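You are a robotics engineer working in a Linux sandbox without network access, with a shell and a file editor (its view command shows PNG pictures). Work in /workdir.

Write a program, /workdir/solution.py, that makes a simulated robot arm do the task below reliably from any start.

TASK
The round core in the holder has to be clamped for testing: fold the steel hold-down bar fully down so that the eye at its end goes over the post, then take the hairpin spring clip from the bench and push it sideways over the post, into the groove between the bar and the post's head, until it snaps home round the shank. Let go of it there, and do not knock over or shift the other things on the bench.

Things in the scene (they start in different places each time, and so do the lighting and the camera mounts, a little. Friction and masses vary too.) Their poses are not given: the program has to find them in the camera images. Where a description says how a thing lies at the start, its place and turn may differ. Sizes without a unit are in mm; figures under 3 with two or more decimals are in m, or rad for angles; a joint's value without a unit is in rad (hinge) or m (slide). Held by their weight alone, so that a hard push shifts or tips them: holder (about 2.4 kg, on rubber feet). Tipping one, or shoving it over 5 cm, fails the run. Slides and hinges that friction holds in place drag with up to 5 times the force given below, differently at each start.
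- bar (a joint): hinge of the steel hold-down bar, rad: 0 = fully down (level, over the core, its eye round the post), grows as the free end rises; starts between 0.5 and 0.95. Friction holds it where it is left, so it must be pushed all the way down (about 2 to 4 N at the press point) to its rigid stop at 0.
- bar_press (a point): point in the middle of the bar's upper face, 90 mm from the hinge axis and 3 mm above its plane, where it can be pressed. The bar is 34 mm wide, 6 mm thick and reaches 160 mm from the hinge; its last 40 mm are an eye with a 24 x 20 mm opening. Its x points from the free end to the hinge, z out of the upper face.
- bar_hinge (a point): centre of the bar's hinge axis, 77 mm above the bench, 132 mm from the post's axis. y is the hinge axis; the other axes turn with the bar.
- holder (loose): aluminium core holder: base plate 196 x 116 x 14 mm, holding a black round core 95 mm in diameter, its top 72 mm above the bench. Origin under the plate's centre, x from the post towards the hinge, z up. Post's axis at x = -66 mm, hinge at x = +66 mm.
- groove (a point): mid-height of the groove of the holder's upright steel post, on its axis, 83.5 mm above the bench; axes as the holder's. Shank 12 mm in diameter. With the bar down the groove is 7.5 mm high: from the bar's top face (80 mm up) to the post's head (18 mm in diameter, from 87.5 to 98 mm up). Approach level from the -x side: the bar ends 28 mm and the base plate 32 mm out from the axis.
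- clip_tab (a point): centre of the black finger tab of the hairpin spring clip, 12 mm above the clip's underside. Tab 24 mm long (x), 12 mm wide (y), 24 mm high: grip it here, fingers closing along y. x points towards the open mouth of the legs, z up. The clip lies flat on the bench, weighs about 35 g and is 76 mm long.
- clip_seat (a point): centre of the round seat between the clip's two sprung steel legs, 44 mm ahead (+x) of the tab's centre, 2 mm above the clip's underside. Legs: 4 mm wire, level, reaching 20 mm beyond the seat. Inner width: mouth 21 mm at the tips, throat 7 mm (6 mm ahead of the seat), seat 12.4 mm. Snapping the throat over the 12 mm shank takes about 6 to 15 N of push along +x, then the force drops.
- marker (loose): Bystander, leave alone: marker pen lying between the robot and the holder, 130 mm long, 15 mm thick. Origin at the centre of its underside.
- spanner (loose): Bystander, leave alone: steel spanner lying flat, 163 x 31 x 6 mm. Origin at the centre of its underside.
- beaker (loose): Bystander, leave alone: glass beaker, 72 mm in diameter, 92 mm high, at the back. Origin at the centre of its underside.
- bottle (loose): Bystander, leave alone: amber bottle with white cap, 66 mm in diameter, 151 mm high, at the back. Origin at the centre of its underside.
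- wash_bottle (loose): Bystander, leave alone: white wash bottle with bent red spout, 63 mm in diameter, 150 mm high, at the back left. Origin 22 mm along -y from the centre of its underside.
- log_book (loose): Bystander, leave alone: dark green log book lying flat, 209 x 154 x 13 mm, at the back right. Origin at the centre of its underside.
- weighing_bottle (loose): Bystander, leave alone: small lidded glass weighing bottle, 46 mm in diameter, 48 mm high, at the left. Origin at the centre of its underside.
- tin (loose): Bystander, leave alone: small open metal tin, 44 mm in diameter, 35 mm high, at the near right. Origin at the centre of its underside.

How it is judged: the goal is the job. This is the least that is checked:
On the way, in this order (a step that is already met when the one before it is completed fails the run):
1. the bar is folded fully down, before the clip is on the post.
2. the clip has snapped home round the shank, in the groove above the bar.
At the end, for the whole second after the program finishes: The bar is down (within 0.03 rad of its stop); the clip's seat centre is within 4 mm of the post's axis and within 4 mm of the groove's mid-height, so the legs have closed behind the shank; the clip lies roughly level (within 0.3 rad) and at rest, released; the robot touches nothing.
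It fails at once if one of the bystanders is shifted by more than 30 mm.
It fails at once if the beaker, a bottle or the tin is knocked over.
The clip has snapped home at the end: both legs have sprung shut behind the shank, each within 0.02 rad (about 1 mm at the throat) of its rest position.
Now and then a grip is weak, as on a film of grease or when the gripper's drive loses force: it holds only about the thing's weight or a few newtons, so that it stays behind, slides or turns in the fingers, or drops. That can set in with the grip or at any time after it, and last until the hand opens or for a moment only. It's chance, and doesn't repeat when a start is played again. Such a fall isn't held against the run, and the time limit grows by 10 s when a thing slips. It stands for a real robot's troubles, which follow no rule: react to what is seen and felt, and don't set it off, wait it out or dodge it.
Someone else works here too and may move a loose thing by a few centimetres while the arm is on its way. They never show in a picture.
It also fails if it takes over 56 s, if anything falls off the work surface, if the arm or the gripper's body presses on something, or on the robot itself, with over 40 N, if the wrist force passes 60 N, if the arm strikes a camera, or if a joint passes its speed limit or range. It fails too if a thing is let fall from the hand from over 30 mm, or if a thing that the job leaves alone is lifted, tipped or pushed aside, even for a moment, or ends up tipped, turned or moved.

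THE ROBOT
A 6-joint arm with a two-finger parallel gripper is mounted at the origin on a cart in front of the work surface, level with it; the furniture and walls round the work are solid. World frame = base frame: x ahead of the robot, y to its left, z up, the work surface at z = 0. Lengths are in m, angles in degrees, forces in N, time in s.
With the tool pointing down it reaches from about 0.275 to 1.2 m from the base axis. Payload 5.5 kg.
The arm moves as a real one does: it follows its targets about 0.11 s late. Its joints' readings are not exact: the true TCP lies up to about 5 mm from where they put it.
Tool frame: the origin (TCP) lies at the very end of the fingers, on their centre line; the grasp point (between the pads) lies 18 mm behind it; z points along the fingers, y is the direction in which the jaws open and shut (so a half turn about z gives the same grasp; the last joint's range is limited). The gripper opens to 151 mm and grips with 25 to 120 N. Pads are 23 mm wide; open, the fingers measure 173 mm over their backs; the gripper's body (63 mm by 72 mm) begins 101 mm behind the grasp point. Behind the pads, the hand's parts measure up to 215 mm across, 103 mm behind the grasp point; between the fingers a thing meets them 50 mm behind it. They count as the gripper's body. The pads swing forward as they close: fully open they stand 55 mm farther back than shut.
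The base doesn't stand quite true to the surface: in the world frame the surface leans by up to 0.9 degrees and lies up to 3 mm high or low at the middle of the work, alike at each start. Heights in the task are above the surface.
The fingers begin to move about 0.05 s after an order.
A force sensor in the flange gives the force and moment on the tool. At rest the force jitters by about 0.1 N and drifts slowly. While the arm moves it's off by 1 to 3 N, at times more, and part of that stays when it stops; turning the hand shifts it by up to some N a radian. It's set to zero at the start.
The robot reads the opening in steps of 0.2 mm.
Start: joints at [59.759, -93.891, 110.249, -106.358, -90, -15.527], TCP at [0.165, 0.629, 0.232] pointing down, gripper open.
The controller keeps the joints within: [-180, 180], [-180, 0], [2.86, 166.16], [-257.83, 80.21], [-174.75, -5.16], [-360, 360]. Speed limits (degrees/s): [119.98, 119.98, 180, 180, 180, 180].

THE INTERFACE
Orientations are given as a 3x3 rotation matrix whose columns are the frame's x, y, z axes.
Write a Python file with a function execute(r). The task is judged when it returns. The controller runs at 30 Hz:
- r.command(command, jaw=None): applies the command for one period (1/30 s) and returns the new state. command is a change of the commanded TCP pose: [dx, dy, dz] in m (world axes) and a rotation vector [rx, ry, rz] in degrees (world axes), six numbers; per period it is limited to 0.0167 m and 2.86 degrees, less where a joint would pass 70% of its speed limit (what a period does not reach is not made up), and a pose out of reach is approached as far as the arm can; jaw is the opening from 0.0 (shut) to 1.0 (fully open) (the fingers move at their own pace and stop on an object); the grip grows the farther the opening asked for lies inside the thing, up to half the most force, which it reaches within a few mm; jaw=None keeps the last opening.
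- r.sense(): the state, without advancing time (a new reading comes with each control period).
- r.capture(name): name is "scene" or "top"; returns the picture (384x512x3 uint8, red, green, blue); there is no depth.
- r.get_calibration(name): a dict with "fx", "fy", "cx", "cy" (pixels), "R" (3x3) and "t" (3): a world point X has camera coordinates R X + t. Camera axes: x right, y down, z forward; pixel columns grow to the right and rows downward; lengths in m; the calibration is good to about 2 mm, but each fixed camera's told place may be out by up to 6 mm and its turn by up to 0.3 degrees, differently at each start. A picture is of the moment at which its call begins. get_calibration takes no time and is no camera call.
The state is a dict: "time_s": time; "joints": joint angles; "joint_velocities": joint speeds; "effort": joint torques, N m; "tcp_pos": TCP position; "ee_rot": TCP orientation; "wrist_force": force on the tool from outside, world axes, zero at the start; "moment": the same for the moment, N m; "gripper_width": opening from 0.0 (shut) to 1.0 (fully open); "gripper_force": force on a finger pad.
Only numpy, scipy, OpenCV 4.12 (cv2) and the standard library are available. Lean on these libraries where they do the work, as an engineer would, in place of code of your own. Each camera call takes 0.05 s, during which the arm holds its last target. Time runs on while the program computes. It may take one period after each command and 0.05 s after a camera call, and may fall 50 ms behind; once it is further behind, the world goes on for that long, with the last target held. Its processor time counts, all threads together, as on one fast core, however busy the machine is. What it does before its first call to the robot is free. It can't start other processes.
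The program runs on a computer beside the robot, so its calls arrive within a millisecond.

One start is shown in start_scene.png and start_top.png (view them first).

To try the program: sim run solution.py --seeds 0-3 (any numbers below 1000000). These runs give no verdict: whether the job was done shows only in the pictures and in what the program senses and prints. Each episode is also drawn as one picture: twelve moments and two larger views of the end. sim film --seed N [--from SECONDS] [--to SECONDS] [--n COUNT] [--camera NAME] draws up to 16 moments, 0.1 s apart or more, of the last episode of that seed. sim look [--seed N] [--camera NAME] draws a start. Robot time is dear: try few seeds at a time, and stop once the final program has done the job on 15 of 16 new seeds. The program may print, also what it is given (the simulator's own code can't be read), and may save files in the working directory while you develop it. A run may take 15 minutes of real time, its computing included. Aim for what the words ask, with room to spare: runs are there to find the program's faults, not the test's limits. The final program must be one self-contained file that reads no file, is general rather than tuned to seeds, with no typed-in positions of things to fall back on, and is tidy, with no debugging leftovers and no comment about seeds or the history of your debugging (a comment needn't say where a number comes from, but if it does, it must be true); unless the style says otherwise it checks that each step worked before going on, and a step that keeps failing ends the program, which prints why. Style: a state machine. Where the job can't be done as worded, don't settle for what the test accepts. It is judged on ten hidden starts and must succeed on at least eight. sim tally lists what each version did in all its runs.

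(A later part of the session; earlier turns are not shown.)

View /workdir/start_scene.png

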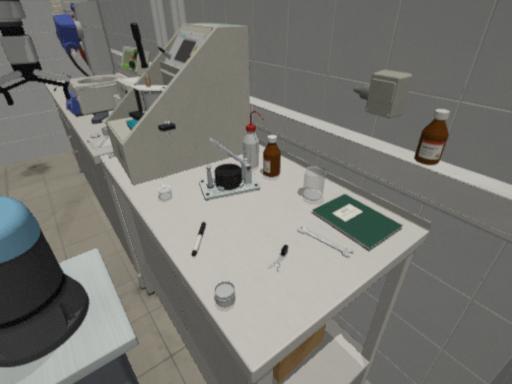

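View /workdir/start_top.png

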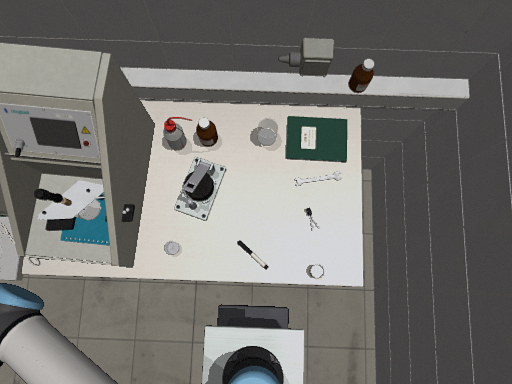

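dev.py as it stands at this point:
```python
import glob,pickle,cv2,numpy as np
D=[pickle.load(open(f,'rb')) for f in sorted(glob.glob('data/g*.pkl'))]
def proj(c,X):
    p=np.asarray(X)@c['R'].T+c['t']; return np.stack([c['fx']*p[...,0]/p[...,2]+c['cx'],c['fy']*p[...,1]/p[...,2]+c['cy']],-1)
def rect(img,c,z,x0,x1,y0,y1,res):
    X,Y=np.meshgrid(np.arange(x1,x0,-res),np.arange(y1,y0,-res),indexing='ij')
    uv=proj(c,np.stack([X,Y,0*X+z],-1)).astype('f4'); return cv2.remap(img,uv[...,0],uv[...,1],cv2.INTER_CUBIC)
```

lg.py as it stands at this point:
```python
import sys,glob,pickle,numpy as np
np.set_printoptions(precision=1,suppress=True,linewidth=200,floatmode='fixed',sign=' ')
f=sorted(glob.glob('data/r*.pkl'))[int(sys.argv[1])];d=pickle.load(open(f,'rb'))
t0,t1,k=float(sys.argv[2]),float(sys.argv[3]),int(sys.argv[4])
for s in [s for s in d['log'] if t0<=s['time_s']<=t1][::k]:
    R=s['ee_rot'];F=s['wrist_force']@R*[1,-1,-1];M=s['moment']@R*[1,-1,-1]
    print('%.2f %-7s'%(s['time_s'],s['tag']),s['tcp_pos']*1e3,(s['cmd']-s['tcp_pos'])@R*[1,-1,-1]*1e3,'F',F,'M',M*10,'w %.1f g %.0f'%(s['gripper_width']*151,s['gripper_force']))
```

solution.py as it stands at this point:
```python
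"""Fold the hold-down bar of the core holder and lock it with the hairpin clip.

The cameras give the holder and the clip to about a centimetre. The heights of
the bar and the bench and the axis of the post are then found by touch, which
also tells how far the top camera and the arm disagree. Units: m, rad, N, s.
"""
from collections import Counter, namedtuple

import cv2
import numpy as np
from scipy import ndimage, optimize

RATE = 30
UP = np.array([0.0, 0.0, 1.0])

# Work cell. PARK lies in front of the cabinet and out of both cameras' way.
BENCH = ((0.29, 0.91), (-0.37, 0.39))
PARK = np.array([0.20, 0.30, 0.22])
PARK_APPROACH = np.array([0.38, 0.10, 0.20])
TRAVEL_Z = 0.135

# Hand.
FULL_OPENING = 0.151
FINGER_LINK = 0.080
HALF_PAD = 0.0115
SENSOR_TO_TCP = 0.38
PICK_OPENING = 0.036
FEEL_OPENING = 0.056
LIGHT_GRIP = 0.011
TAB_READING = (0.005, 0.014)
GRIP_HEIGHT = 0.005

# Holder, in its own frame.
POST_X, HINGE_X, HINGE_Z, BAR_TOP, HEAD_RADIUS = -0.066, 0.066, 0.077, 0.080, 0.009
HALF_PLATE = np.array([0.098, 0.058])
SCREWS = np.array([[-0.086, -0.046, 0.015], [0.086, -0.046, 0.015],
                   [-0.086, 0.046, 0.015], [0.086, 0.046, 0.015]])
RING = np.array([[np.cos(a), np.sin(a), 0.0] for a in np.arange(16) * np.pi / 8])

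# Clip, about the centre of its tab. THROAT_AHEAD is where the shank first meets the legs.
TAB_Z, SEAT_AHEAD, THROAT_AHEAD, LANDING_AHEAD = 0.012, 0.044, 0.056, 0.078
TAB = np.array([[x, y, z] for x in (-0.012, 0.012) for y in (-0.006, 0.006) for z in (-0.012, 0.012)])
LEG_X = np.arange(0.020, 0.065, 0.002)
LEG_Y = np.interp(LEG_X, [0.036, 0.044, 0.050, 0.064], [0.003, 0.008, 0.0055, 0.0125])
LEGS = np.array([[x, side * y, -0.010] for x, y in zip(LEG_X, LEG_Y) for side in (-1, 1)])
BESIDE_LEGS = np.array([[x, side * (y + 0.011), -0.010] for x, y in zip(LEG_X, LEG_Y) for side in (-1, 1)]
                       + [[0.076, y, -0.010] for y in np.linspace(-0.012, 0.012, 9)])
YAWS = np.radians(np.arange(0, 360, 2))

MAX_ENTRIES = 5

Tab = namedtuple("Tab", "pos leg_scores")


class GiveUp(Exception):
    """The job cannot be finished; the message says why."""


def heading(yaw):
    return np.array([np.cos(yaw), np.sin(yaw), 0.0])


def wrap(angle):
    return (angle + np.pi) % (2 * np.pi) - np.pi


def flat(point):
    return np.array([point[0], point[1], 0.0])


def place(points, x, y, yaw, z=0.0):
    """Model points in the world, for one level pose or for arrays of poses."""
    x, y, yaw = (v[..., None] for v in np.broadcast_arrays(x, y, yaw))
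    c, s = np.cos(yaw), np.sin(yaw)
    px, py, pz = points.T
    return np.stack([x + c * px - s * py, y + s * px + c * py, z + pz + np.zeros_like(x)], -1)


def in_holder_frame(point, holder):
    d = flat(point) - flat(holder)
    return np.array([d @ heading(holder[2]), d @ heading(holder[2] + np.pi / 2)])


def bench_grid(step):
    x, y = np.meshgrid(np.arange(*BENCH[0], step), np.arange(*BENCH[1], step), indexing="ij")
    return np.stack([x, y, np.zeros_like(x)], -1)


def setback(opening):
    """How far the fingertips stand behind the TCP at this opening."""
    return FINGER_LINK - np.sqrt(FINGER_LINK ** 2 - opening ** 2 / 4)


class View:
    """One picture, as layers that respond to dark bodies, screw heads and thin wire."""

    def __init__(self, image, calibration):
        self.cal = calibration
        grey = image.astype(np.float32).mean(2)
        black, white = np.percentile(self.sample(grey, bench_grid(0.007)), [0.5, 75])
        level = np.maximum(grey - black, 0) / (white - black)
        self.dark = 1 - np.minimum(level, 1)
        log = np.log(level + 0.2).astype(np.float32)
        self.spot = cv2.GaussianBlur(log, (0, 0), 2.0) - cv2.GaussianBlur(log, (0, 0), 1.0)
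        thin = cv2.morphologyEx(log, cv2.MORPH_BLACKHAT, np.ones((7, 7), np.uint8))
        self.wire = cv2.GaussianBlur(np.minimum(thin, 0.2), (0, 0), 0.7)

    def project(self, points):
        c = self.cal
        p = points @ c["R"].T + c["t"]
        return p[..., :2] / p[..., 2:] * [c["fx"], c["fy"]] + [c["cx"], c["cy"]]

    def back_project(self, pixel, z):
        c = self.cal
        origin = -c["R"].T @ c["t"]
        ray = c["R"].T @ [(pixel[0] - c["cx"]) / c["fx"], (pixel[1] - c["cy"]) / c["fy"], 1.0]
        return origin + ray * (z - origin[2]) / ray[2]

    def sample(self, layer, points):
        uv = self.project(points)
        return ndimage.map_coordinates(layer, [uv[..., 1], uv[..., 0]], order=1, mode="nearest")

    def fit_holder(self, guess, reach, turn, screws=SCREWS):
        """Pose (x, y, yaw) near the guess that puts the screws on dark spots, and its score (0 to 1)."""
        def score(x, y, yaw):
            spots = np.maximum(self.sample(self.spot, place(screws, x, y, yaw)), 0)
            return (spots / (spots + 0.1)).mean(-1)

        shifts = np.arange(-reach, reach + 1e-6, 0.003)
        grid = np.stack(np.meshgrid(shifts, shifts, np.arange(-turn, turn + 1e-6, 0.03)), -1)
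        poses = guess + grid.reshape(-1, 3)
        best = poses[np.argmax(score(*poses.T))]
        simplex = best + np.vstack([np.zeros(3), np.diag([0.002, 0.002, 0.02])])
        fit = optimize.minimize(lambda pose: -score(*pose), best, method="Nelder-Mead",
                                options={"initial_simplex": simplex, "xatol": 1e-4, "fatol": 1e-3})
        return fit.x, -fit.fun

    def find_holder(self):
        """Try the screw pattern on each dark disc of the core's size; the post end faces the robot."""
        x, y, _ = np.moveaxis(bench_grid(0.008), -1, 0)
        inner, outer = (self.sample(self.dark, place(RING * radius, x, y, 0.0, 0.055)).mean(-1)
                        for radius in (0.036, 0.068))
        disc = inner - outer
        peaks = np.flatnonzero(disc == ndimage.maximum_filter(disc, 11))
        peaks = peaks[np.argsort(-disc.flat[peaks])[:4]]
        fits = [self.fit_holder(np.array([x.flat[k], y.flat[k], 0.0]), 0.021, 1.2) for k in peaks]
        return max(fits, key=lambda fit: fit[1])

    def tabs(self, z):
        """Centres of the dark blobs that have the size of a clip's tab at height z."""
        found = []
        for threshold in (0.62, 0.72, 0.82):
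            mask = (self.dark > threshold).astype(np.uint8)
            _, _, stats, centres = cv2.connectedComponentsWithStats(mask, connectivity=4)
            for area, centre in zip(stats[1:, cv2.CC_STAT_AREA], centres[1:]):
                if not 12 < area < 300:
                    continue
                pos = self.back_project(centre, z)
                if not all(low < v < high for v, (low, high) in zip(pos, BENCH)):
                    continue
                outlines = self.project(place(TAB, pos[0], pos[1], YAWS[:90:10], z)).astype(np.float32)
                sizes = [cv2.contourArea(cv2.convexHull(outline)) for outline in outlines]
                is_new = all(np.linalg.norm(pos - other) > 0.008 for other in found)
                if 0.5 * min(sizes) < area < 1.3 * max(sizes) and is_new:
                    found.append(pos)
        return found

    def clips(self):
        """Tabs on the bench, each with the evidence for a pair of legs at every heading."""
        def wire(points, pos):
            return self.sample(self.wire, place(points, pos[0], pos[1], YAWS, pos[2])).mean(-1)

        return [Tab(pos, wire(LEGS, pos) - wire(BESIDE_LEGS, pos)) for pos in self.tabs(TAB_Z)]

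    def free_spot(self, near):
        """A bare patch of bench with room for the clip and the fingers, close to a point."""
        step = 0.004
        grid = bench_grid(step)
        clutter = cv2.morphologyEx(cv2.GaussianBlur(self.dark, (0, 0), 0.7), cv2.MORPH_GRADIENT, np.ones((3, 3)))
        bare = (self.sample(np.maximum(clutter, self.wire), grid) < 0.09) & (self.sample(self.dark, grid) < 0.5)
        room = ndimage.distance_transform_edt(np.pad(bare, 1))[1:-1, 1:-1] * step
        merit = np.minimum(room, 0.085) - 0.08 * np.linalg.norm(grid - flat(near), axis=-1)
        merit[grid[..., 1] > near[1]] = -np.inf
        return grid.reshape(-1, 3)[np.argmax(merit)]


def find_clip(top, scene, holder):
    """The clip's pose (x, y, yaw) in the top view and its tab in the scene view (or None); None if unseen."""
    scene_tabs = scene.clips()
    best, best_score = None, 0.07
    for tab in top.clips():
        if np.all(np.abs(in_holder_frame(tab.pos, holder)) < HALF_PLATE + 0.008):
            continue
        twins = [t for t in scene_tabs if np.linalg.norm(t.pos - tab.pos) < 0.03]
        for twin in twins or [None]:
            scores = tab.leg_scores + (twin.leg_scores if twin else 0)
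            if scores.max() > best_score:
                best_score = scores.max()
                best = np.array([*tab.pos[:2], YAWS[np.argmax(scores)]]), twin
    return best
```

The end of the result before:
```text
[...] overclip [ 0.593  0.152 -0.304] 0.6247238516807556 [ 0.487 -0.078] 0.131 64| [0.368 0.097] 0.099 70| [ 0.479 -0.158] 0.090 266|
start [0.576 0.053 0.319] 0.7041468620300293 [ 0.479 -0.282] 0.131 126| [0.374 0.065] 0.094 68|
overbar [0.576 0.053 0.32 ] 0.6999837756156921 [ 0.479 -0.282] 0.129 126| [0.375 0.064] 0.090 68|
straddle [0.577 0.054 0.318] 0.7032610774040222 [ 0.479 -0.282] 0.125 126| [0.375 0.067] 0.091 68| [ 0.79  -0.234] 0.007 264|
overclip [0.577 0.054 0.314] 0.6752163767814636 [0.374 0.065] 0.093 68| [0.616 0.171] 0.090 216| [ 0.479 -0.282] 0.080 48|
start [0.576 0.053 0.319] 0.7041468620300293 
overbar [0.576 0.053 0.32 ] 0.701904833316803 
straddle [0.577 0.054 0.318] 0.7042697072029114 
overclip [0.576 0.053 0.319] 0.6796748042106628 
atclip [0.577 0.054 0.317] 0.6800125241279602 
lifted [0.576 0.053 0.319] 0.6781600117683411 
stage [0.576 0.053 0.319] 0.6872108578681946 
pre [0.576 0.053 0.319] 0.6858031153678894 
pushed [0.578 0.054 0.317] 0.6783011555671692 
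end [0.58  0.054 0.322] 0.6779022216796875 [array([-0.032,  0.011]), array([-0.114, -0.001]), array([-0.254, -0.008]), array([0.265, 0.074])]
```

```bash
cd /workdir; python3 - <<'E'
s=open('solution.py').read()
s=s[:s.index("def find_clip(top")]
s=s.replace("grey = image.astype(np.float32).mean(2)","grey = image.max(2).astype(np.float32)")
s=s.replace("PARK = np.array([0.20, 0.30, 0.22])","PARK = np.array([0.20, 0.30, 0.25])")
s=s.replace("LIGHT_GRIP = 0.011","LIGHT_GRIP = 0.0115")
s=s.replace('''class GiveUp(Exception):
    """The job cannot be finished; the message says why."""
''','''class GiveUp(Exception):
    """The job cannot be finished; the message says why."""


class Blocked(Exception):
    """A free move ran into something."""
''')
s=s.replace('''    def free_spot(self''','''    def still_shows(self, earlier, tab):
        """Whether the pixels that a tab darkened in an earlier view are still dark."""
        u, v = np.round(earlier.project(tab)).astype(int)
        window = np.s_[v - 6:v + 7, u - 6:u + 7]
        before, now = earlier.dark[window], self.dark[window]
        body = before > before.max() - 0.15
        return np.mean(now[body] > before[body] - 0.22) > 0.75

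    def tab_at_post(self, holder):
        """Distance from the post's axis of a tab that sits level with the groove, or None."""
        eye = -self.cal["R"].T @ self.cal["t"]
        side = heading(holder[2] + np.pi / 2)
        for tab in self.tabs(BAR_TOP + TAB_Z):
            ray = tab - eye
            point = eye + ray * ((flat(holder) - eye) @ side) / (ray @ side)
            distance = POST_X - in_holder_frame(point, holder)[0]
            if 0.034 < distance < 0.068 and abs(point[2] - BAR_TOP - TAB_Z) < 0.012:
                return distance
        return None

    def free_spot(self''')
s+='''def find_clip(top, scene, holder):
    """The clip's pose (x, y, yaw) in the top view and its tab's place in the scene view, or None."""
    scene_tabs = scene.clips()
    best, best_score = None, MIN_LEG_SCORE
    for tab in top.clips():
        if np.all(np.abs(in_holder_frame(tab.pos, holder)) < HALF_PLATE + 0.008):
            continue
        for twin in scene_tabs:
            scores = tab.leg_scores + twin.leg_scores
            if np.linalg.norm(twin.pos - tab.pos) < 0.03 and scores.max() > best_score:
                best_score = scores.max()
                best = np.array([*tab.pos[:2], YAWS[np.argmax(scores)]]), twin.pos
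    return best


class Arm:
    """Moves the downward-pointing hand by absolute targets."""

    def __init__(self, robot):
        self.robot = robot
        self.state = robot.sense()
        self.pos, self.yaw = self.tcp, self.tool_yaw
        self.opening = self.width

    @property
    def tcp(self):
        return np.array(self.state["tcp_pos"])

    @property
    def tool_yaw(self):
        rotation = self.state["ee_rot"]
        return np.arctan2(rotation[1][0], rotation[0][0])

    @property
    def force(self):
        return np.array(self.state["wrist_force"])

    @property
    def width(self):
        return self.state["gripper_width"] * FULL_OPENING

    @property
    def holds_tab(self):
        return self.opening < TAB_READING[1] and TAB_READING[0] < self.width < TAB_READING[1]

    def resistance(self):
        """Force against moving along the hand's x, from the moment, which is the quieter signal."""
        return self.state["moment"] @ heading(self.yaw + np.pi / 2) / SENSOR_TO_TCP

    def step(self, pos=None, yaw=None):
        pos = self.pos if pos is None else np.array(pos)
        yaw = self.yaw if yaw is None else yaw
        change = [*(pos - self.pos), 0.0, 0.0, np.degrees(yaw - self.yaw)]
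        self.state = self.robot.command(change, jaw=self.opening / FULL_OPENING)
        self.pos, self.yaw = pos, yaw

    def wait(self, seconds):
        for _ in range(round(seconds * RATE)):
            self.step()

    def move(self, *points, yaw=None, speed=0.1, blend=6):
        """Follow straight segments with rounded corners, turning evenly on the way."""
        yaw = self.yaw if yaw is None else yaw
        points = np.array([self.pos, *points])
        along = np.r_[0, np.cumsum(np.linalg.norm(np.diff(points, axis=0), axis=1) + 1e-9)]
        duration = max(along[-1] / speed, abs(yaw - self.yaw) / TURN_RATE)
        u = np.linspace(0, 1, int(np.ceil(duration * RATE)) + 1)
        columns = [np.interp(u * along[-1], along, c) for c in points.T] + [self.yaw + u * (yaw - self.yaw)]
        path = np.column_stack([np.convolve(np.pad(c, blend - 1, mode="edge"), np.ones(blend) / blend, "valid")
                                for c in columns])
        rest = self.force
        for k in range(1, len(path)):
            self.step(path[k, :3], path[k, 3])
            if np.linalg.norm(self.force - rest) > BLOCKED_FORCE:
                for target in path[max(k - 12, 0):k][::-2]:
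                    self.step(target[:3], target[3])
                raise Blocked

    def travel(self, *points, yaw=None):
        """A long move; afterwards make up whatever the controller's limits cut off."""
        self.move(*points, yaw=yaw, speed=0.36, blend=9)
        self.wait(0.17)
        goal, goal_yaw = self.pos, self.yaw
        if np.linalg.norm(goal - self.tcp) > 0.001 or abs(wrap(goal_yaw - self.tool_yaw)) > 0.01:
            self.wait(0.2)
            self.pos, self.yaw = self.tcp, goal_yaw + wrap(self.tool_yaw - goal_yaw)
            self.move(goal, yaw=goal_yaw)

    def touch(self, direction, distance, speed, rise=2.2):
        """Creep until the force against the motion jumps, recoil, and return the TCP at contact (or None)."""
        self.wait(0.13)
        loads = [-self.force @ direction]
        for _ in range(int(distance / speed * RATE) + 1):
            self.step(self.pos + direction * speed / RATE)
            loads.append(-self.force @ direction)
            if loads[-1] - np.median(loads[-8:-1]) > rise:
                contact = self.tcp
                self.step(self.pos - direction * ((self.pos - contact) @ direction + 0.0015))
                self.wait(0.1)
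                return contact
        return None

    def set_jaws(self, opening, seconds):
        for value in np.linspace(self.width, opening, round(seconds * RATE)):
            self.opening = value
            self.step()


class Job:
    """The state machine: each state is a method that returns the next one, or None when done."""

    def __init__(self, robot):
        self.robot = robot
        self.arm = Arm(robot)
        self.trouble = "none"
        self.holder = None          # x, y, yaw as the top camera has it
        self.holder_in_scene = None
        self.clip = None            # x, y, yaw as the top camera has it
        self.tab_in_scene = None
        self.clip_confirmed = False
        self.top = self.scene = None
        self.offset = np.zeros(3)   # from the top camera's coordinates to the arm's
        self.bar_z = None           # TCP height with the shut fingers on the folded bar
        self.post_felt = False

    def run(self):
        entries = Counter()
        state = self.look
        while state:
            name = state.__name__
            entries[name] += 1
            if entries[name] > MAX_ENTRIES:
                raise GiveUp(f"'{name}' keeps coming round; last trouble: {self.trouble}")
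            print(f"{self.arm.state['time_s']:5.1f} s  {name}")
            try:
                state = state()
            except Blocked:
                state = self.recover(f"the hand was blocked in '{name}'", self.stand_clear)

    def recover(self, trouble, state):
        self.trouble = trouble
        print(f"         {trouble}")
        return state

    def view(self, camera):
        return View(self.robot.capture(camera), self.robot.get_calibration(camera))

    @property
    def ahead(self):
        return heading(self.holder[2])

    @property
    def post(self):
        return flat(self.holder) + POST_X * self.ahead + self.offset

    def track_holder(self, scene, reach=0.045):
        """The holder's pose in a new scene view, from the three screws that camera can see."""
        return scene.fit_holder(self.holder_in_scene, reach, 0.09, SCREWS[:3])[0]

    def holder_moved(self):
        pose = self.track_holder(self.view("scene"), reach=0.012)
        return np.linalg.norm(place(SCREWS, *pose) - place(SCREWS, *self.holder_in_scene), axis=1).max() > 0.007

    def way_in(self):
        """Waypoints that lead round the cabinet, if the hand is outside the work area."""
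        return [PARK, PARK_APPROACH] if self.arm.pos[0] < BENCH[0][0] else []

    # States.

    def look(self):
        self.top, self.scene = self.view("top"), self.view("scene")
        self.holder, score = self.top.find_holder()
        if score < MIN_HOLDER_SCORE:
            return self.recover("the holder is not to be seen", self.look)
        self.holder_in_scene = self.scene.fit_holder(self.holder, 0.027, 0.03, SCREWS[:3])[0]
        if self.arm.holds_tab:
            return self.carry
        if self.post_felt and self.scene.tab_at_post(self.holder_in_scene):
            return self.verify
        found = find_clip(self.top, self.scene, self.holder)
        if found is None:
            return self.recover("the clip is not to be seen on the bench", self.look)
        clip, self.tab_in_scene = found
        self.clip_confirmed = self.post_felt and np.linalg.norm(clip[:2] - self.clip[:2]) < 0.002
        self.clip = clip
        return self.pick if self.post_felt else self.fold_bar

    def stand_clear(self):
        arm = self.arm
        if not arm.holds_tab:
            arm.opening = PICK_OPENING
        height = TRAVEL_Z if self.bar_z else PARK[2]
        arm.travel(flat(arm.pos) + max(arm.pos[2], height) * UP, flat(PARK_APPROACH) + PARK[2] * UP, PARK)
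        return self.look

    def fold_bar(self):
        """Sweep the bar down with the edge of the shut fingers, then press it on to its stop."""
        arm, ahead = self.arm, self.ahead
        edge_on_hinge = flat(self.holder) + (HINGE_X + HALF_PAD) * ahead + BAR_TOP * UP
        # Drawing the fingers in while the bar is steep turns the push downwards, so the holder stays put.
        arc = [edge_on_hinge + (0.101 + 0.016 * a * a) * (np.sin(a) * UP - np.cos(a) * ahead)
               for a in np.linspace(1.12, 0.11, 12)]
        arm.opening = 0.0
        arm.travel(PARK, flat(arc[0]) + PARK[2] * UP, arc[0] + 0.03 * UP, yaw=self.holder[2])
        if self.holder_moved():
            return self.recover("the holder has been moved", self.stand_clear)
        arm.move(*arc, speed=0.075)
        stop = arm.touch(-UP, 0.020, 0.006, rise=7.0)
        if stop is None or abs(stop[2] - BAR_TOP) > 0.009:
            return self.recover("the bar's stop was not felt at its height", self.stand_clear)
        self.bar_z = stop[2]
        return self.feel_post

    def feel_post(self):
        """Touch the post's head from both sides and from the front."""
        arm, ahead, post = self.arm, self.ahead, self.post
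        left = heading(self.holder[2] + np.pi / 2)
        level = (self.bar_z + 0.009) * UP
        straddle = level - setback(FEEL_OPENING) * UP
        play = FEEL_OPENING / 2 - HEAD_RADIUS
        arm.move(flat(arm.pos) + level)
        arm.set_jaws(FEEL_OPENING, 0.2)
        arm.move(post + straddle)
        first = arm.touch(left, 2 * play, 0.016)
        if first is None:
            return self.recover("the post was not felt between the fingers", self.stand_clear)
        arm.move(flat(first) + straddle - (2 * play - 0.005) * left)
        second = arm.touch(-left, 0.010, 0.016)
        if second is None:
            return self.recover("the post's head was not felt from its other side", self.stand_clear)
        post = post + (((first + second) / 2 - post) @ left) * left
        arm.move(post + level - 0.008 * ahead, post + level - 0.036 * ahead)
        arm.set_jaws(0.0, 0.35)
        front = arm.touch(ahead, 0.032, 0.014)
        if front is None:
            return self.recover("the post was not felt from the front", self.stand_clear)
        post = post + ((front - post) @ ahead + HALF_PAD + HEAD_RADIUS) * ahead
        pose = self.track_holder(self.view("scene"), reach=0.018)
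        if np.linalg.norm(pose[:2] - self.holder_in_scene[:2]) > 0.002:
            self.holder = self.holder + pose - self.holder_in_scene
            self.holder_in_scene = pose
        self.offset = self.offset + post - self.post
        self.post_felt = True
        arm.move(arm.pos - 0.006 * ahead)
        return self.pick

    def pick(self):
        """Come down astride the tab, feel for the bench, and grip a set height above it."""
        arm = self.arm
        tab = flat(self.clip) + self.offset
        route = self.way_in() or [flat(arm.pos) + TRAVEL_Z * UP]
        arm.opening = PICK_OPENING
        arm.travel(*route, tab + TRAVEL_Z * UP, tab + 0.10 * UP,
                   yaw=self.holder[2] + wrap(self.clip[2] - self.holder[2]))
        margin = 0.003 + BENCH_SLOPE * np.linalg.norm(tab - self.post)
        bench = self.bar_z - BAR_TOP - setback(PICK_OPENING)
        for height in (0.045, bench + margin):
            if not self.clip_confirmed and not self.view("scene").still_shows(self.scene, self.tab_in_scene):
                return self.recover("the clip has been moved", self.stand_clear)
            arm.move(tab + height * UP, speed=0.15)
        contact = arm.touch(-UP, 2 * margin, 0.006)
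        if contact is None:
            return self.recover("the bench was not felt beside the clip", self.stand_clear)
        arm.move(contact + (setback(PICK_OPENING) + GRIP_HEIGHT) * UP)
        if not self.grip():
            return self.recover(f"the jaws closed to {arm.width * 1000:.0f} mm, not on the tab", self.let_go)
        # Legs that lie under the bar's end have to be drawn out before they rise.
        tips = in_holder_frame(flat(self.clip) + 0.064 * heading(self.clip[2]), self.holder)
        draw = 0.045 if np.all(np.abs(tips) < HALF_PLATE + 0.015) else 0.0
        arm.move(arm.pos + 0.02 * UP, arm.pos + 0.03 * UP - draw * heading(arm.yaw), speed=0.15)
        if not arm.holds_tab:
            return self.recover("the clip stayed behind", self.stand_clear)
        return self.carry

    def grip(self):
        self.arm.set_jaws(0.008, 0.4)
        self.arm.opening = 0.0
        self.arm.wait(0.3)
        return self.arm.holds_tab

    def let_go(self):
        self.arm.set_jaws(PICK_OPENING, 0.3)
        self.arm.wait(0.13)
        return self.stand_clear

    def carry(self):
        """Bring the clip's legs over the end of the bar."""
        arm = self.arm
        landing = self.post - LANDING_AHEAD * self.ahead
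        height = (self.bar_z + GRIP_HEIGHT + 0.026) * UP
        route = self.way_in()
        if not route:
            arm.move(flat(arm.pos) + height, speed=0.3)
        arm.travel(*route, landing - 0.03 * self.ahead + height, landing + height, yaw=self.holder[2])
        if not arm.holds_tab:
            return self.recover("the clip was lost on the way", self.stand_clear)
        if self.holder_moved():
            return self.recover("the holder has been moved", self.stand_clear)
        return self.land

    def land(self):
        """Touch the legs on the bar. The height of contact shows whether the clip is still level."""
        arm = self.arm
        expected = self.bar_z + GRIP_HEIGHT
        contact = arm.touch(-UP, arm.pos[2] - expected - 0.005, 0.025)
        if contact is None:
            contact = arm.touch(-UP, 0.009, 0.007, rise=1.6)
        if contact is None or abs(contact[2] - expected) > 0.0035:
            return self.recover("the legs did not meet the bar at their height", self.set_down)
        arm.move(contact + 0.0016 * UP, blend=3)
        return self.push

    def push(self):
        """Push until the force has risen, dropped and risen again: throat, snap, back of the seat."""
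        arm, ahead, post = self.arm, self.ahead, self.post
        arm.wait(0.2)
        rest = arm.resistance()
        met, peak, snapped = None, 0.0, False
        limit = -THROAT_AHEAD + 0.009
        while True:
            arm.step(arm.pos + ahead * PUSH_SPEED / RATE)
            force, reached = arm.resistance() - rest, (arm.tcp - post) @ ahead
            if snapped and force > 2.5:
                break
            if met is None and force > 1.2:
                met, limit = reached, reached + 0.010
            peak = max(peak, force)
            if met is not None and not snapped and force < 0.3 * peak and reached - met > 0.004:
                snapped, limit = True, met + 0.016
            if reached > limit or force > MAX_PUSH or not arm.holds_tab:
                arm.step(arm.pos - 0.003 * ahead)
                return self.recover(f"the clip did not snap home (push {peak:.1f} N)", self.set_down)
        seated = arm.pos + (reached - 0.0015 - (arm.pos - post) @ ahead) * ahead
        arm.step(seated)
        if not self.resists_tug(rest):
            return self.recover("the clip does not hold on the post", self.set_down)
        arm.move(seated, speed=0.03, blend=3)
        return self.release

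    def resists_tug(self, rest):
        arm = self.arm
        arm.wait(0.13)
        for _ in range(15):
            arm.step(arm.pos - 0.0004 * self.ahead)
            if arm.resistance() - rest < -1.8:
                return True
        return False

    def release(self):
        arm = self.arm
        arm.wait(0.13)
        arm.set_jaws(PICK_OPENING, 0.3)
        arm.move(arm.pos + 0.035 * UP, arm.pos + 0.07 * UP - 0.02 * self.ahead, speed=0.15)
        arm.wait(0.2)
        return self.verify

    def verify(self):
        scene = self.view("scene")
        distance = scene.tab_at_post(self.track_holder(scene, reach=0.018))
        if distance is None:
            return self.recover("the clip is not to be seen on the post", self.stand_clear)
        if distance > (SEAT_AHEAD + THROAT_AHEAD) / 2 + 0.001:
            return self.recover("the clip hangs short of its seat", self.regrip)
        print(f"         the clip is home, its tab {distance * 1000:.0f} mm from the post")
        return None

    def regrip(self):
        """Take hold again of a clip that was left in the groove with its throat before the shank."""
        arm = self.arm
        tab = self.post - THROAT_AHEAD * self.ahead
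        arm.opening = PICK_OPENING
        arm.travel(*self.way_in(), tab + TRAVEL_Z * UP, yaw=self.holder[2])
        arm.move(tab + (self.bar_z + GRIP_HEIGHT) * UP)
        if not self.grip():
            return self.recover("the jaws missed the tab at the post", self.let_go)
        arm.move(arm.pos + 0.001 * UP - (LANDING_AHEAD - THROAT_AHEAD) * self.ahead, speed=0.04)
        arm.move(arm.pos + 0.01 * UP)
        return self.land

    def set_down(self):
        """Lay a clip that has shifted in the fingers on a bare patch of bench, to grip it afresh."""
        arm, ahead = self.arm, self.ahead
        clear = self.post - 0.11 * ahead
        if arm.holds_tab:
            arm.move(clear + arm.pos[2] * UP, speed=0.06)
        if not arm.holds_tab:
            return self.recover("the clip has left the fingers", self.stand_clear)
        spot = self.top.free_spot(clear - self.offset) + self.offset - 0.01 * ahead
        rest = self.bar_z - BAR_TOP + GRIP_HEIGHT
        arm.travel(spot + arm.pos[2] * UP, spot + (rest + 0.068) * UP)
        arm.touch(-UP, 0.044, 0.025)
        # A light grip lets drooping legs swing level as they are dragged over the bench.
        arm.opening = LIGHT_GRIP
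        drop = arm.pos[2] - rest - 0.004
        arm.move(arm.pos - 0.02 * ahead - 0.3 * drop * UP, arm.pos - 0.035 * ahead - drop * UP, speed=0.06)
        return self.let_go


def execute(r):
    try:
        Job(r).run()
    except GiveUp as reason:
        print(f"Giving up: {reason}")
'''
s=s.replace("MAX_ENTRIES = 5\n",'''MIN_HOLDER_SCORE = 0.65
MIN_LEG_SCORE = 0.10
BENCH_SLOPE = 0.016
TURN_RATE = 1.42
PUSH_SPEED = 0.016
MAX_PUSH = 22.0
BLOCKED_FORCE = 35.0
MAX_ENTRIES = 6
''')
open('solution.py','w').write(s)
E
cat > hook.py <<'E'

import pickle as _pk, time as _t, builtins as _b
_exec=execute
class _R:
    def __init__(s,r): s.r=r; s.log=[]; s.pics=[]; s.tag=''; s.cmd=r.sense()['tcp_pos'].copy(); s.t=0
    def sense(s): return s.r.sense()
    def get_calibration(s,n): return s.r.get_calibration(n)
    def capture(s,n):
        i=s.r.capture(n); s.pics.append((s.t,s.tag,n,i)); return i
    def command(s,c,jaw=None):
        jaw=_inject(s,jaw)
        o=s.r.command(c,jaw=jaw); s.cmd=s.cmd+c[:3]; s.t=o['time_s']; s.log.append(dict(o,cmd=s.cmd,tag=s.tag)); return o
def _inject(s,jaw): return jaw
def execute(r):
    global print
    w=_R(r); out=[]
    def print(m):
        if ' s  ' in m: w.tag=m.split()[-1]; out.append(m.split()[0]+':'+w.tag)
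        else: out.append('['+m.strip()+']')
    k=int(_t.time()*1000)%10**8
    try: _exec(w)
    finally:
        L=[s for s in w.log if s['tag']=='push']
        f=[round(float(s['moment']@s['ee_rot'][:,1]*-1/.38),1) for s in L]
        _b.print(k,' '.join(out)); 
        if f: _b.print('push',' '.join('%.0f'%(v-f[5]) for v in f[30::2]))
        _pk.dump(dict(log=w.log,pics=w.pics,cal={n:r.get_calibration(n) for n in('top','scene')}),open(f'data/s{k}.pkl','wb'))
E
sed -i "s#^f=sorted(glob.glob('data/r\*.pkl'))\[int(sys.argv\[1\])\]#f='data/s%s.pkl'%sys.argv[1]#" lg.py
cat > t3.py <<'E'
from dev import D
from solution import *
np.set_printoptions(precision=3,suppress=True)
for i,d in enumerate(D):
    v=View(d['top'][0],d['top_cal']);s=View(d['scene'][0],d['scene_cal']);h,sc=v.find_holder()
    P=sorted([(round(float((a.leg_scores+b.leg_scores).max()),3),a.pos[:2]) for a in v.clips() for b in s.clips() if np.linalg.norm(a.pos-b.pos)<.03],key=lambda p:-p[0])
    c=find_clip(v,s,h);print(i,round(sc,2),c[0],P[:3],View(d['scene'][1],d['scene_cal']).still_shows(s,c[1]))
E
python3 t3.py; cat solution.py hook.py > d.py; sim run d.py --seeds 0-3
```

```text
0 0.81 [ 0.47  -0.153  4.608] [(0.238, array([ 0.47 , -0.153]))] True
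1 0.83 [ 0.471 -0.272  2.164] [(0.277, array([ 0.471, -0.272]))] True
2 0.83 [ 0.456 -0.323  2.234] [(0.275, array([ 0.456, -0.323]))] True
3 0.83 [ 0.587 -0.238  0.593] [(0.228, array([ 0.587, -0.238])), (0.113, array([0.798, 0.288])), (0.111, array([0.568, 0.136]))] True
4 0.83 [ 0.548 -0.33   1.361] [(0.246, array([ 0.548, -0.33 ])), (0.191, array([ 0.54 , -0.353])), (0.168, array([0.56 , 0.156]))] True
5 0.84 [ 0.561 -0.055  4.992] [(0.259, array([ 0.561, -0.055])), (0.074, array([0.775, 0.278]))] True
6 0.84 [ 0.587 -0.16   1.431] [(0.259, array([ 0.587, -0.16 ]))] True
7 0.82 [ 0.511 -0.159  0.454] [(0.201, array([ 0.511, -0.159])), (0.105, array([0.504, 0.104]))] True
8 0.82 [ 0.468 -0.243  4.957] [(0.229, array([ 0.468, -0.243]))] True
9 0.81 [ 0.558 -0.1    4.189] [(0.253, array([ 0.558, -0.1  ])), (0.1, array([0.533, 0.111]))] True
10 0.85 [ 0.524 -0.298  2.653] [(0.299, array([ 0.524, -0.298]))] True
11 0.82 [ 0.502 -0.196  1.152] [(0.207, array([ 0.502, -0.196]))] True
12 0.83 [ 0.514 -0.074  2.164] [(0.22, array([ 0.514, -0.074]))] True
13 0.86 [ 0.477 -0.132  5.794] [(0.212, array([ 0.477, -0.132]))] True
14 0.85 [ 0.496 -0.223  3.979] [(0.253, array([ 0.496, -0.223]))] True
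15 0.84 [ 0.445 -0.064  5.899] [(0.199, array([ 0.445, -0.064]))] True
seed 0: ran (28.92 s, 0.22 s of it while the program computed)
  peaks (forces smoothed over 0.04 s; joint_speed as a share of its limit): {'wrist_N': 16.03, 'joint_speed': 0.45}
  printed:
    16219986 0.0:look 0.0:fold_bar 6.8:feel_post 13.1:pick 19.2:carry 21.3:land 23.4:push 26.2:release 27.5:verify [the clip is home, its tab 47 mm from the post]
    push 0 0 0 0 0 0 0 0 0 1 3 4 5 3 3 2 1 -1 -2 -2 -0 4 2 -1 -2 -3
seed 1: ran (28.94 s, 0.34 s of it while the program computed)
  peaks (forces smoothed over 0.04 s; joint_speed as a share of its limit): {'wrist_N': 20.33, 'joint_speed': 0.62}
  printed:
    16219474 0.0:look 0.0:fold_bar 6.9:feel_post 13.0:pick 19.0:carry 21.2:land 23.3:push 26.2:release 27.5:verify [the clip is home, its tab 45 mm from the post]
    push -0 0 0 -0 -0 -0 -0 -0 -0 -0 -0 1 3 4 5 4 3 2 0 -1 -2 -2 -1 4 3 -1 -3 -3
seed 2: ran (32.91 s, 0.23 s of it while the program computed)
  peaks (forces smoothed over 0.04 s; joint_speed as a share of its limit): {'wrist_N': 24.03, 'joint_speed': 0.5}; upsets: ['clip was moved 19 mm at 13.6 s']
  printed:
    16220081 0.0:look 0.0:fold_bar 6.6:feel_post 12.8:pick [the clip has been moved] 14.3:stand_clear 16.5:look 16.5:pick 23.1:carry 25.1:land 27.3:push 30.2:release 31.5:verify [the clip is home, its tab 45 mm from the post]
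    push 0 -0 -0 0 0 0 -0 -0 -0 0 -0 -0 2 4 4 3 3 3 1 -0 -2 -2 -1 2 6 0 -2 -3 -3
seed 3: ran (35.03 s, 0.21 s of it while the program computed)
  peaks (forces smoothed over 0.04 s; joint_speed as a share of its limit): {'wrist_N': 27.42, 'joint_speed': 0.67}; upsets: ['clip was moved 25 mm at 14.4 s']
  printed:
    16220242 0.0:look 0.0:fold_bar 6.6:feel_post 13.6:pick [the clip has been moved] 15.6:stand_clear 18.1:look 18.1:pick 25.3:carry 27.7:land 29.7:push 32.3:release 33.7:verify [the clip is home, its tab 45 mm from the post]
    push 0 0 0 0 0 0 0 0 2 3 4 4 3 2 1 -0 -2 -2 -1 1 6 0 -2 -3 -3
seed 0 drawn, picture: /workdir/pics/film_23_0.png
seed 1 drawn, picture: /workdir/pics/film_23_1.png
seed 2 drawn, picture: /workdir/pics/film_23_2.png
seed 3 drawn, picture: /workdir/pics/film_23_3.png
4 run
```

View /workdir/pics/film_23_3.png

```bash
cd /workdir; sim run d.py --seeds 4-11 | grep -v drawn
```

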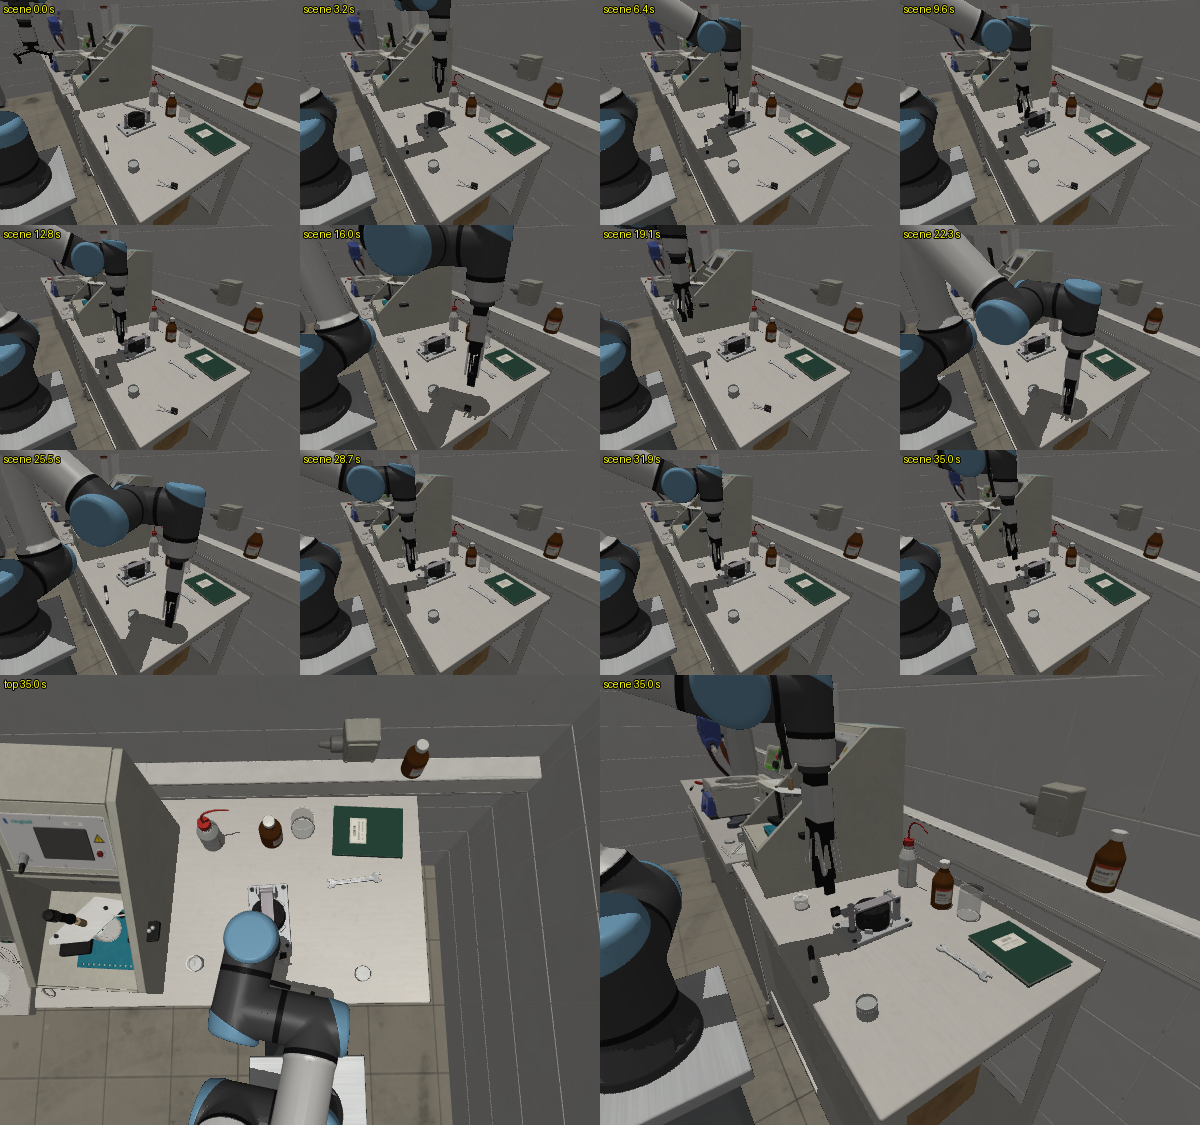

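```text
seed 4: ran (28.12 s, 0.23 s of it while the program computed)
  peaks (forces smoothed over 0.04 s; joint_speed as a share of its limit): {'wrist_N': 17.38, 'joint_speed': 0.46}
  printed:
    16330914 0.0:look 0.0:fold_bar 6.9:feel_post 14.1:pick 19.0:carry 20.5:land 22.7:push 25.4:release 26.8:verify [the clip is home, its tab 45 mm from the post]
    push 0 0 0 0 0 0 0 0 0 0 2 3 4 4 3 3 2 0 -1 -2 -2 0 5 0 -2 -3 -3
seed 5: ran (30.16 s, 0.09 s of it while the program computed)
  peaks (forces smoothed over 0.04 s; joint_speed as a share of its limit): {'wrist_N': 14.71, 'joint_speed': 0.55}
  printed:
    16330754 0.0:look 0.0:fold_bar 6.7:feel_post 13.4:pick 20.1:carry 22.5:land 24.6:push 27.5:release 28.8:verify [the clip is home, its tab 46 mm from the post]
    push 0 0 0 0 0 0 -0 0 0 0 0 0 2 3 4 4 4 3 1 -0 -2 -2 -2 1 6 0 -2 -3 -3
seed 6: ran (28.6 s, 0.23 s of it while the program computed)
  peaks (forces smoothed over 0.04 s; joint_speed as a share of its limit): {'wrist_N': 24.24, 'joint_speed': 0.44}
  printed:
    16330686 0.0:look 0.0:fold_bar 6.8:feel_post 13.6:pick 19.0:carry 20.8:land 22.9:push 25.9:release 27.2:verify [the clip is home, its tab 46 mm from the post]
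    push 0 0 0 0 0 0 0 0 0 0 0 0 0 2 3 4 5 4 3 2 0 -1 -2 -2 0 5 -0 -3 -3 -3
seed 7: ran (29.23 s, 0.3 s of it while the program computed)
  peaks (forces smoothed over 0.04 s; joint_speed as a share of its limit): {'wrist_N': 21.48, 'joint_speed': 0.61}
  printed:
    16331493 0.0:look 0.0:fold_bar 6.8:feel_post 13.3:pick 19.5:carry 21.7:land 23.8:push 26.5:release 27.8:verify [the clip is home, its tab 45 mm from the post]
    push -0 0 -0 -0 0 0 -0 0 -0 1 2 4 5 3 3 2 1 -1 -2 -2 -0 3 2 -1 -2 -3
seed 8: ran (34.37 s, 0.22 s of it while the program computed)
  peaks (forces smoothed over 0.04 s; joint_speed as a share of its limit): {'wrist_N': 20.27, 'joint_speed': 0.5}; upsets: ['clip was moved 16 mm at 14.4 s']
  printed:
    16395263 0.0:look 0.0:fold_bar 6.4:feel_post 13.1:pick [the clip has been moved] 15.1:stand_clear 17.5:look 17.5:pick 24.6:carry 26.8:land 28.9:push 31.7:release 33.0:verify [the clip is home, its tab 47 mm from the post]
    push 0 0 0 0 0 0 0 -0 0 1 3 4 4 3 3 2 0 -1 -2 -2 -0 4 3 -1 -2 -3
seed 9: ran (33.29 s, 0.38 s of it while the program computed)
  peaks (forces smoothed over 0.04 s; joint_speed as a share of its limit): {'wrist_N': 22.88, 'joint_speed': 0.5}; upsets: ['clip was moved 22 mm at 13.7 s']
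  printed:
    16396362 0.0:look 0.0:fold_bar 6.8:feel_post 12.8:pick [the clip has been moved] 14.8:stand_clear 17.0:look 17.0:pick 23.3:carry 25.8:land 27.9:push 30.6:release 31.9:verify [the clip is home, its tab 46 mm from the post]
    push -0 -0 -0 -0 -0 -0 -0 0 1 3 4 4 4 3 2 0 -1 -2 -2 -0 4 3 -1 -2 -3
seed 10: ran (30.64 s, 0.11 s of it while the program computed)
  peaks (forces smoothed over 0.04 s; joint_speed as a share of its limit): {'wrist_N': 13.76, 'joint_speed': 0.64}
  printed:
    16398211 0.0:look 0.0:fold_bar 6.6:feel_post 13.1:pick 20.3:carry 23.2:land 25.3:push 28.0:release 29.3:verify [the clip is home, its tab 46 mm from the post]
    push 0 0 0 0 0 0 0 0 0 2 3 4 3 3 3 1 -0 -2 -2 -1 1 6 0 -2 -2 -3
seed 11: ran (29.58 s, 0.18 s of it while the program computed)
  peaks (forces smoothed over 0.04 s; joint_speed as a share of its limit): {'wrist_N': 20.59, 'joint_speed': 0.66}
  printed:
    16402715 0.0:look 0.0:fold_bar 6.7:feel_post 14.2:pick 20.1:carry 22.1:land 24.2:push 26.9:release 28.2:verify [the clip is home, its tab 45 mm from the post]
    push 0 0 0 0 0 0 0 0 0 0 2 4 5 4 4 3 1 -0 -2 -2 -1 3 2 -2 -2 -3
8 run
```

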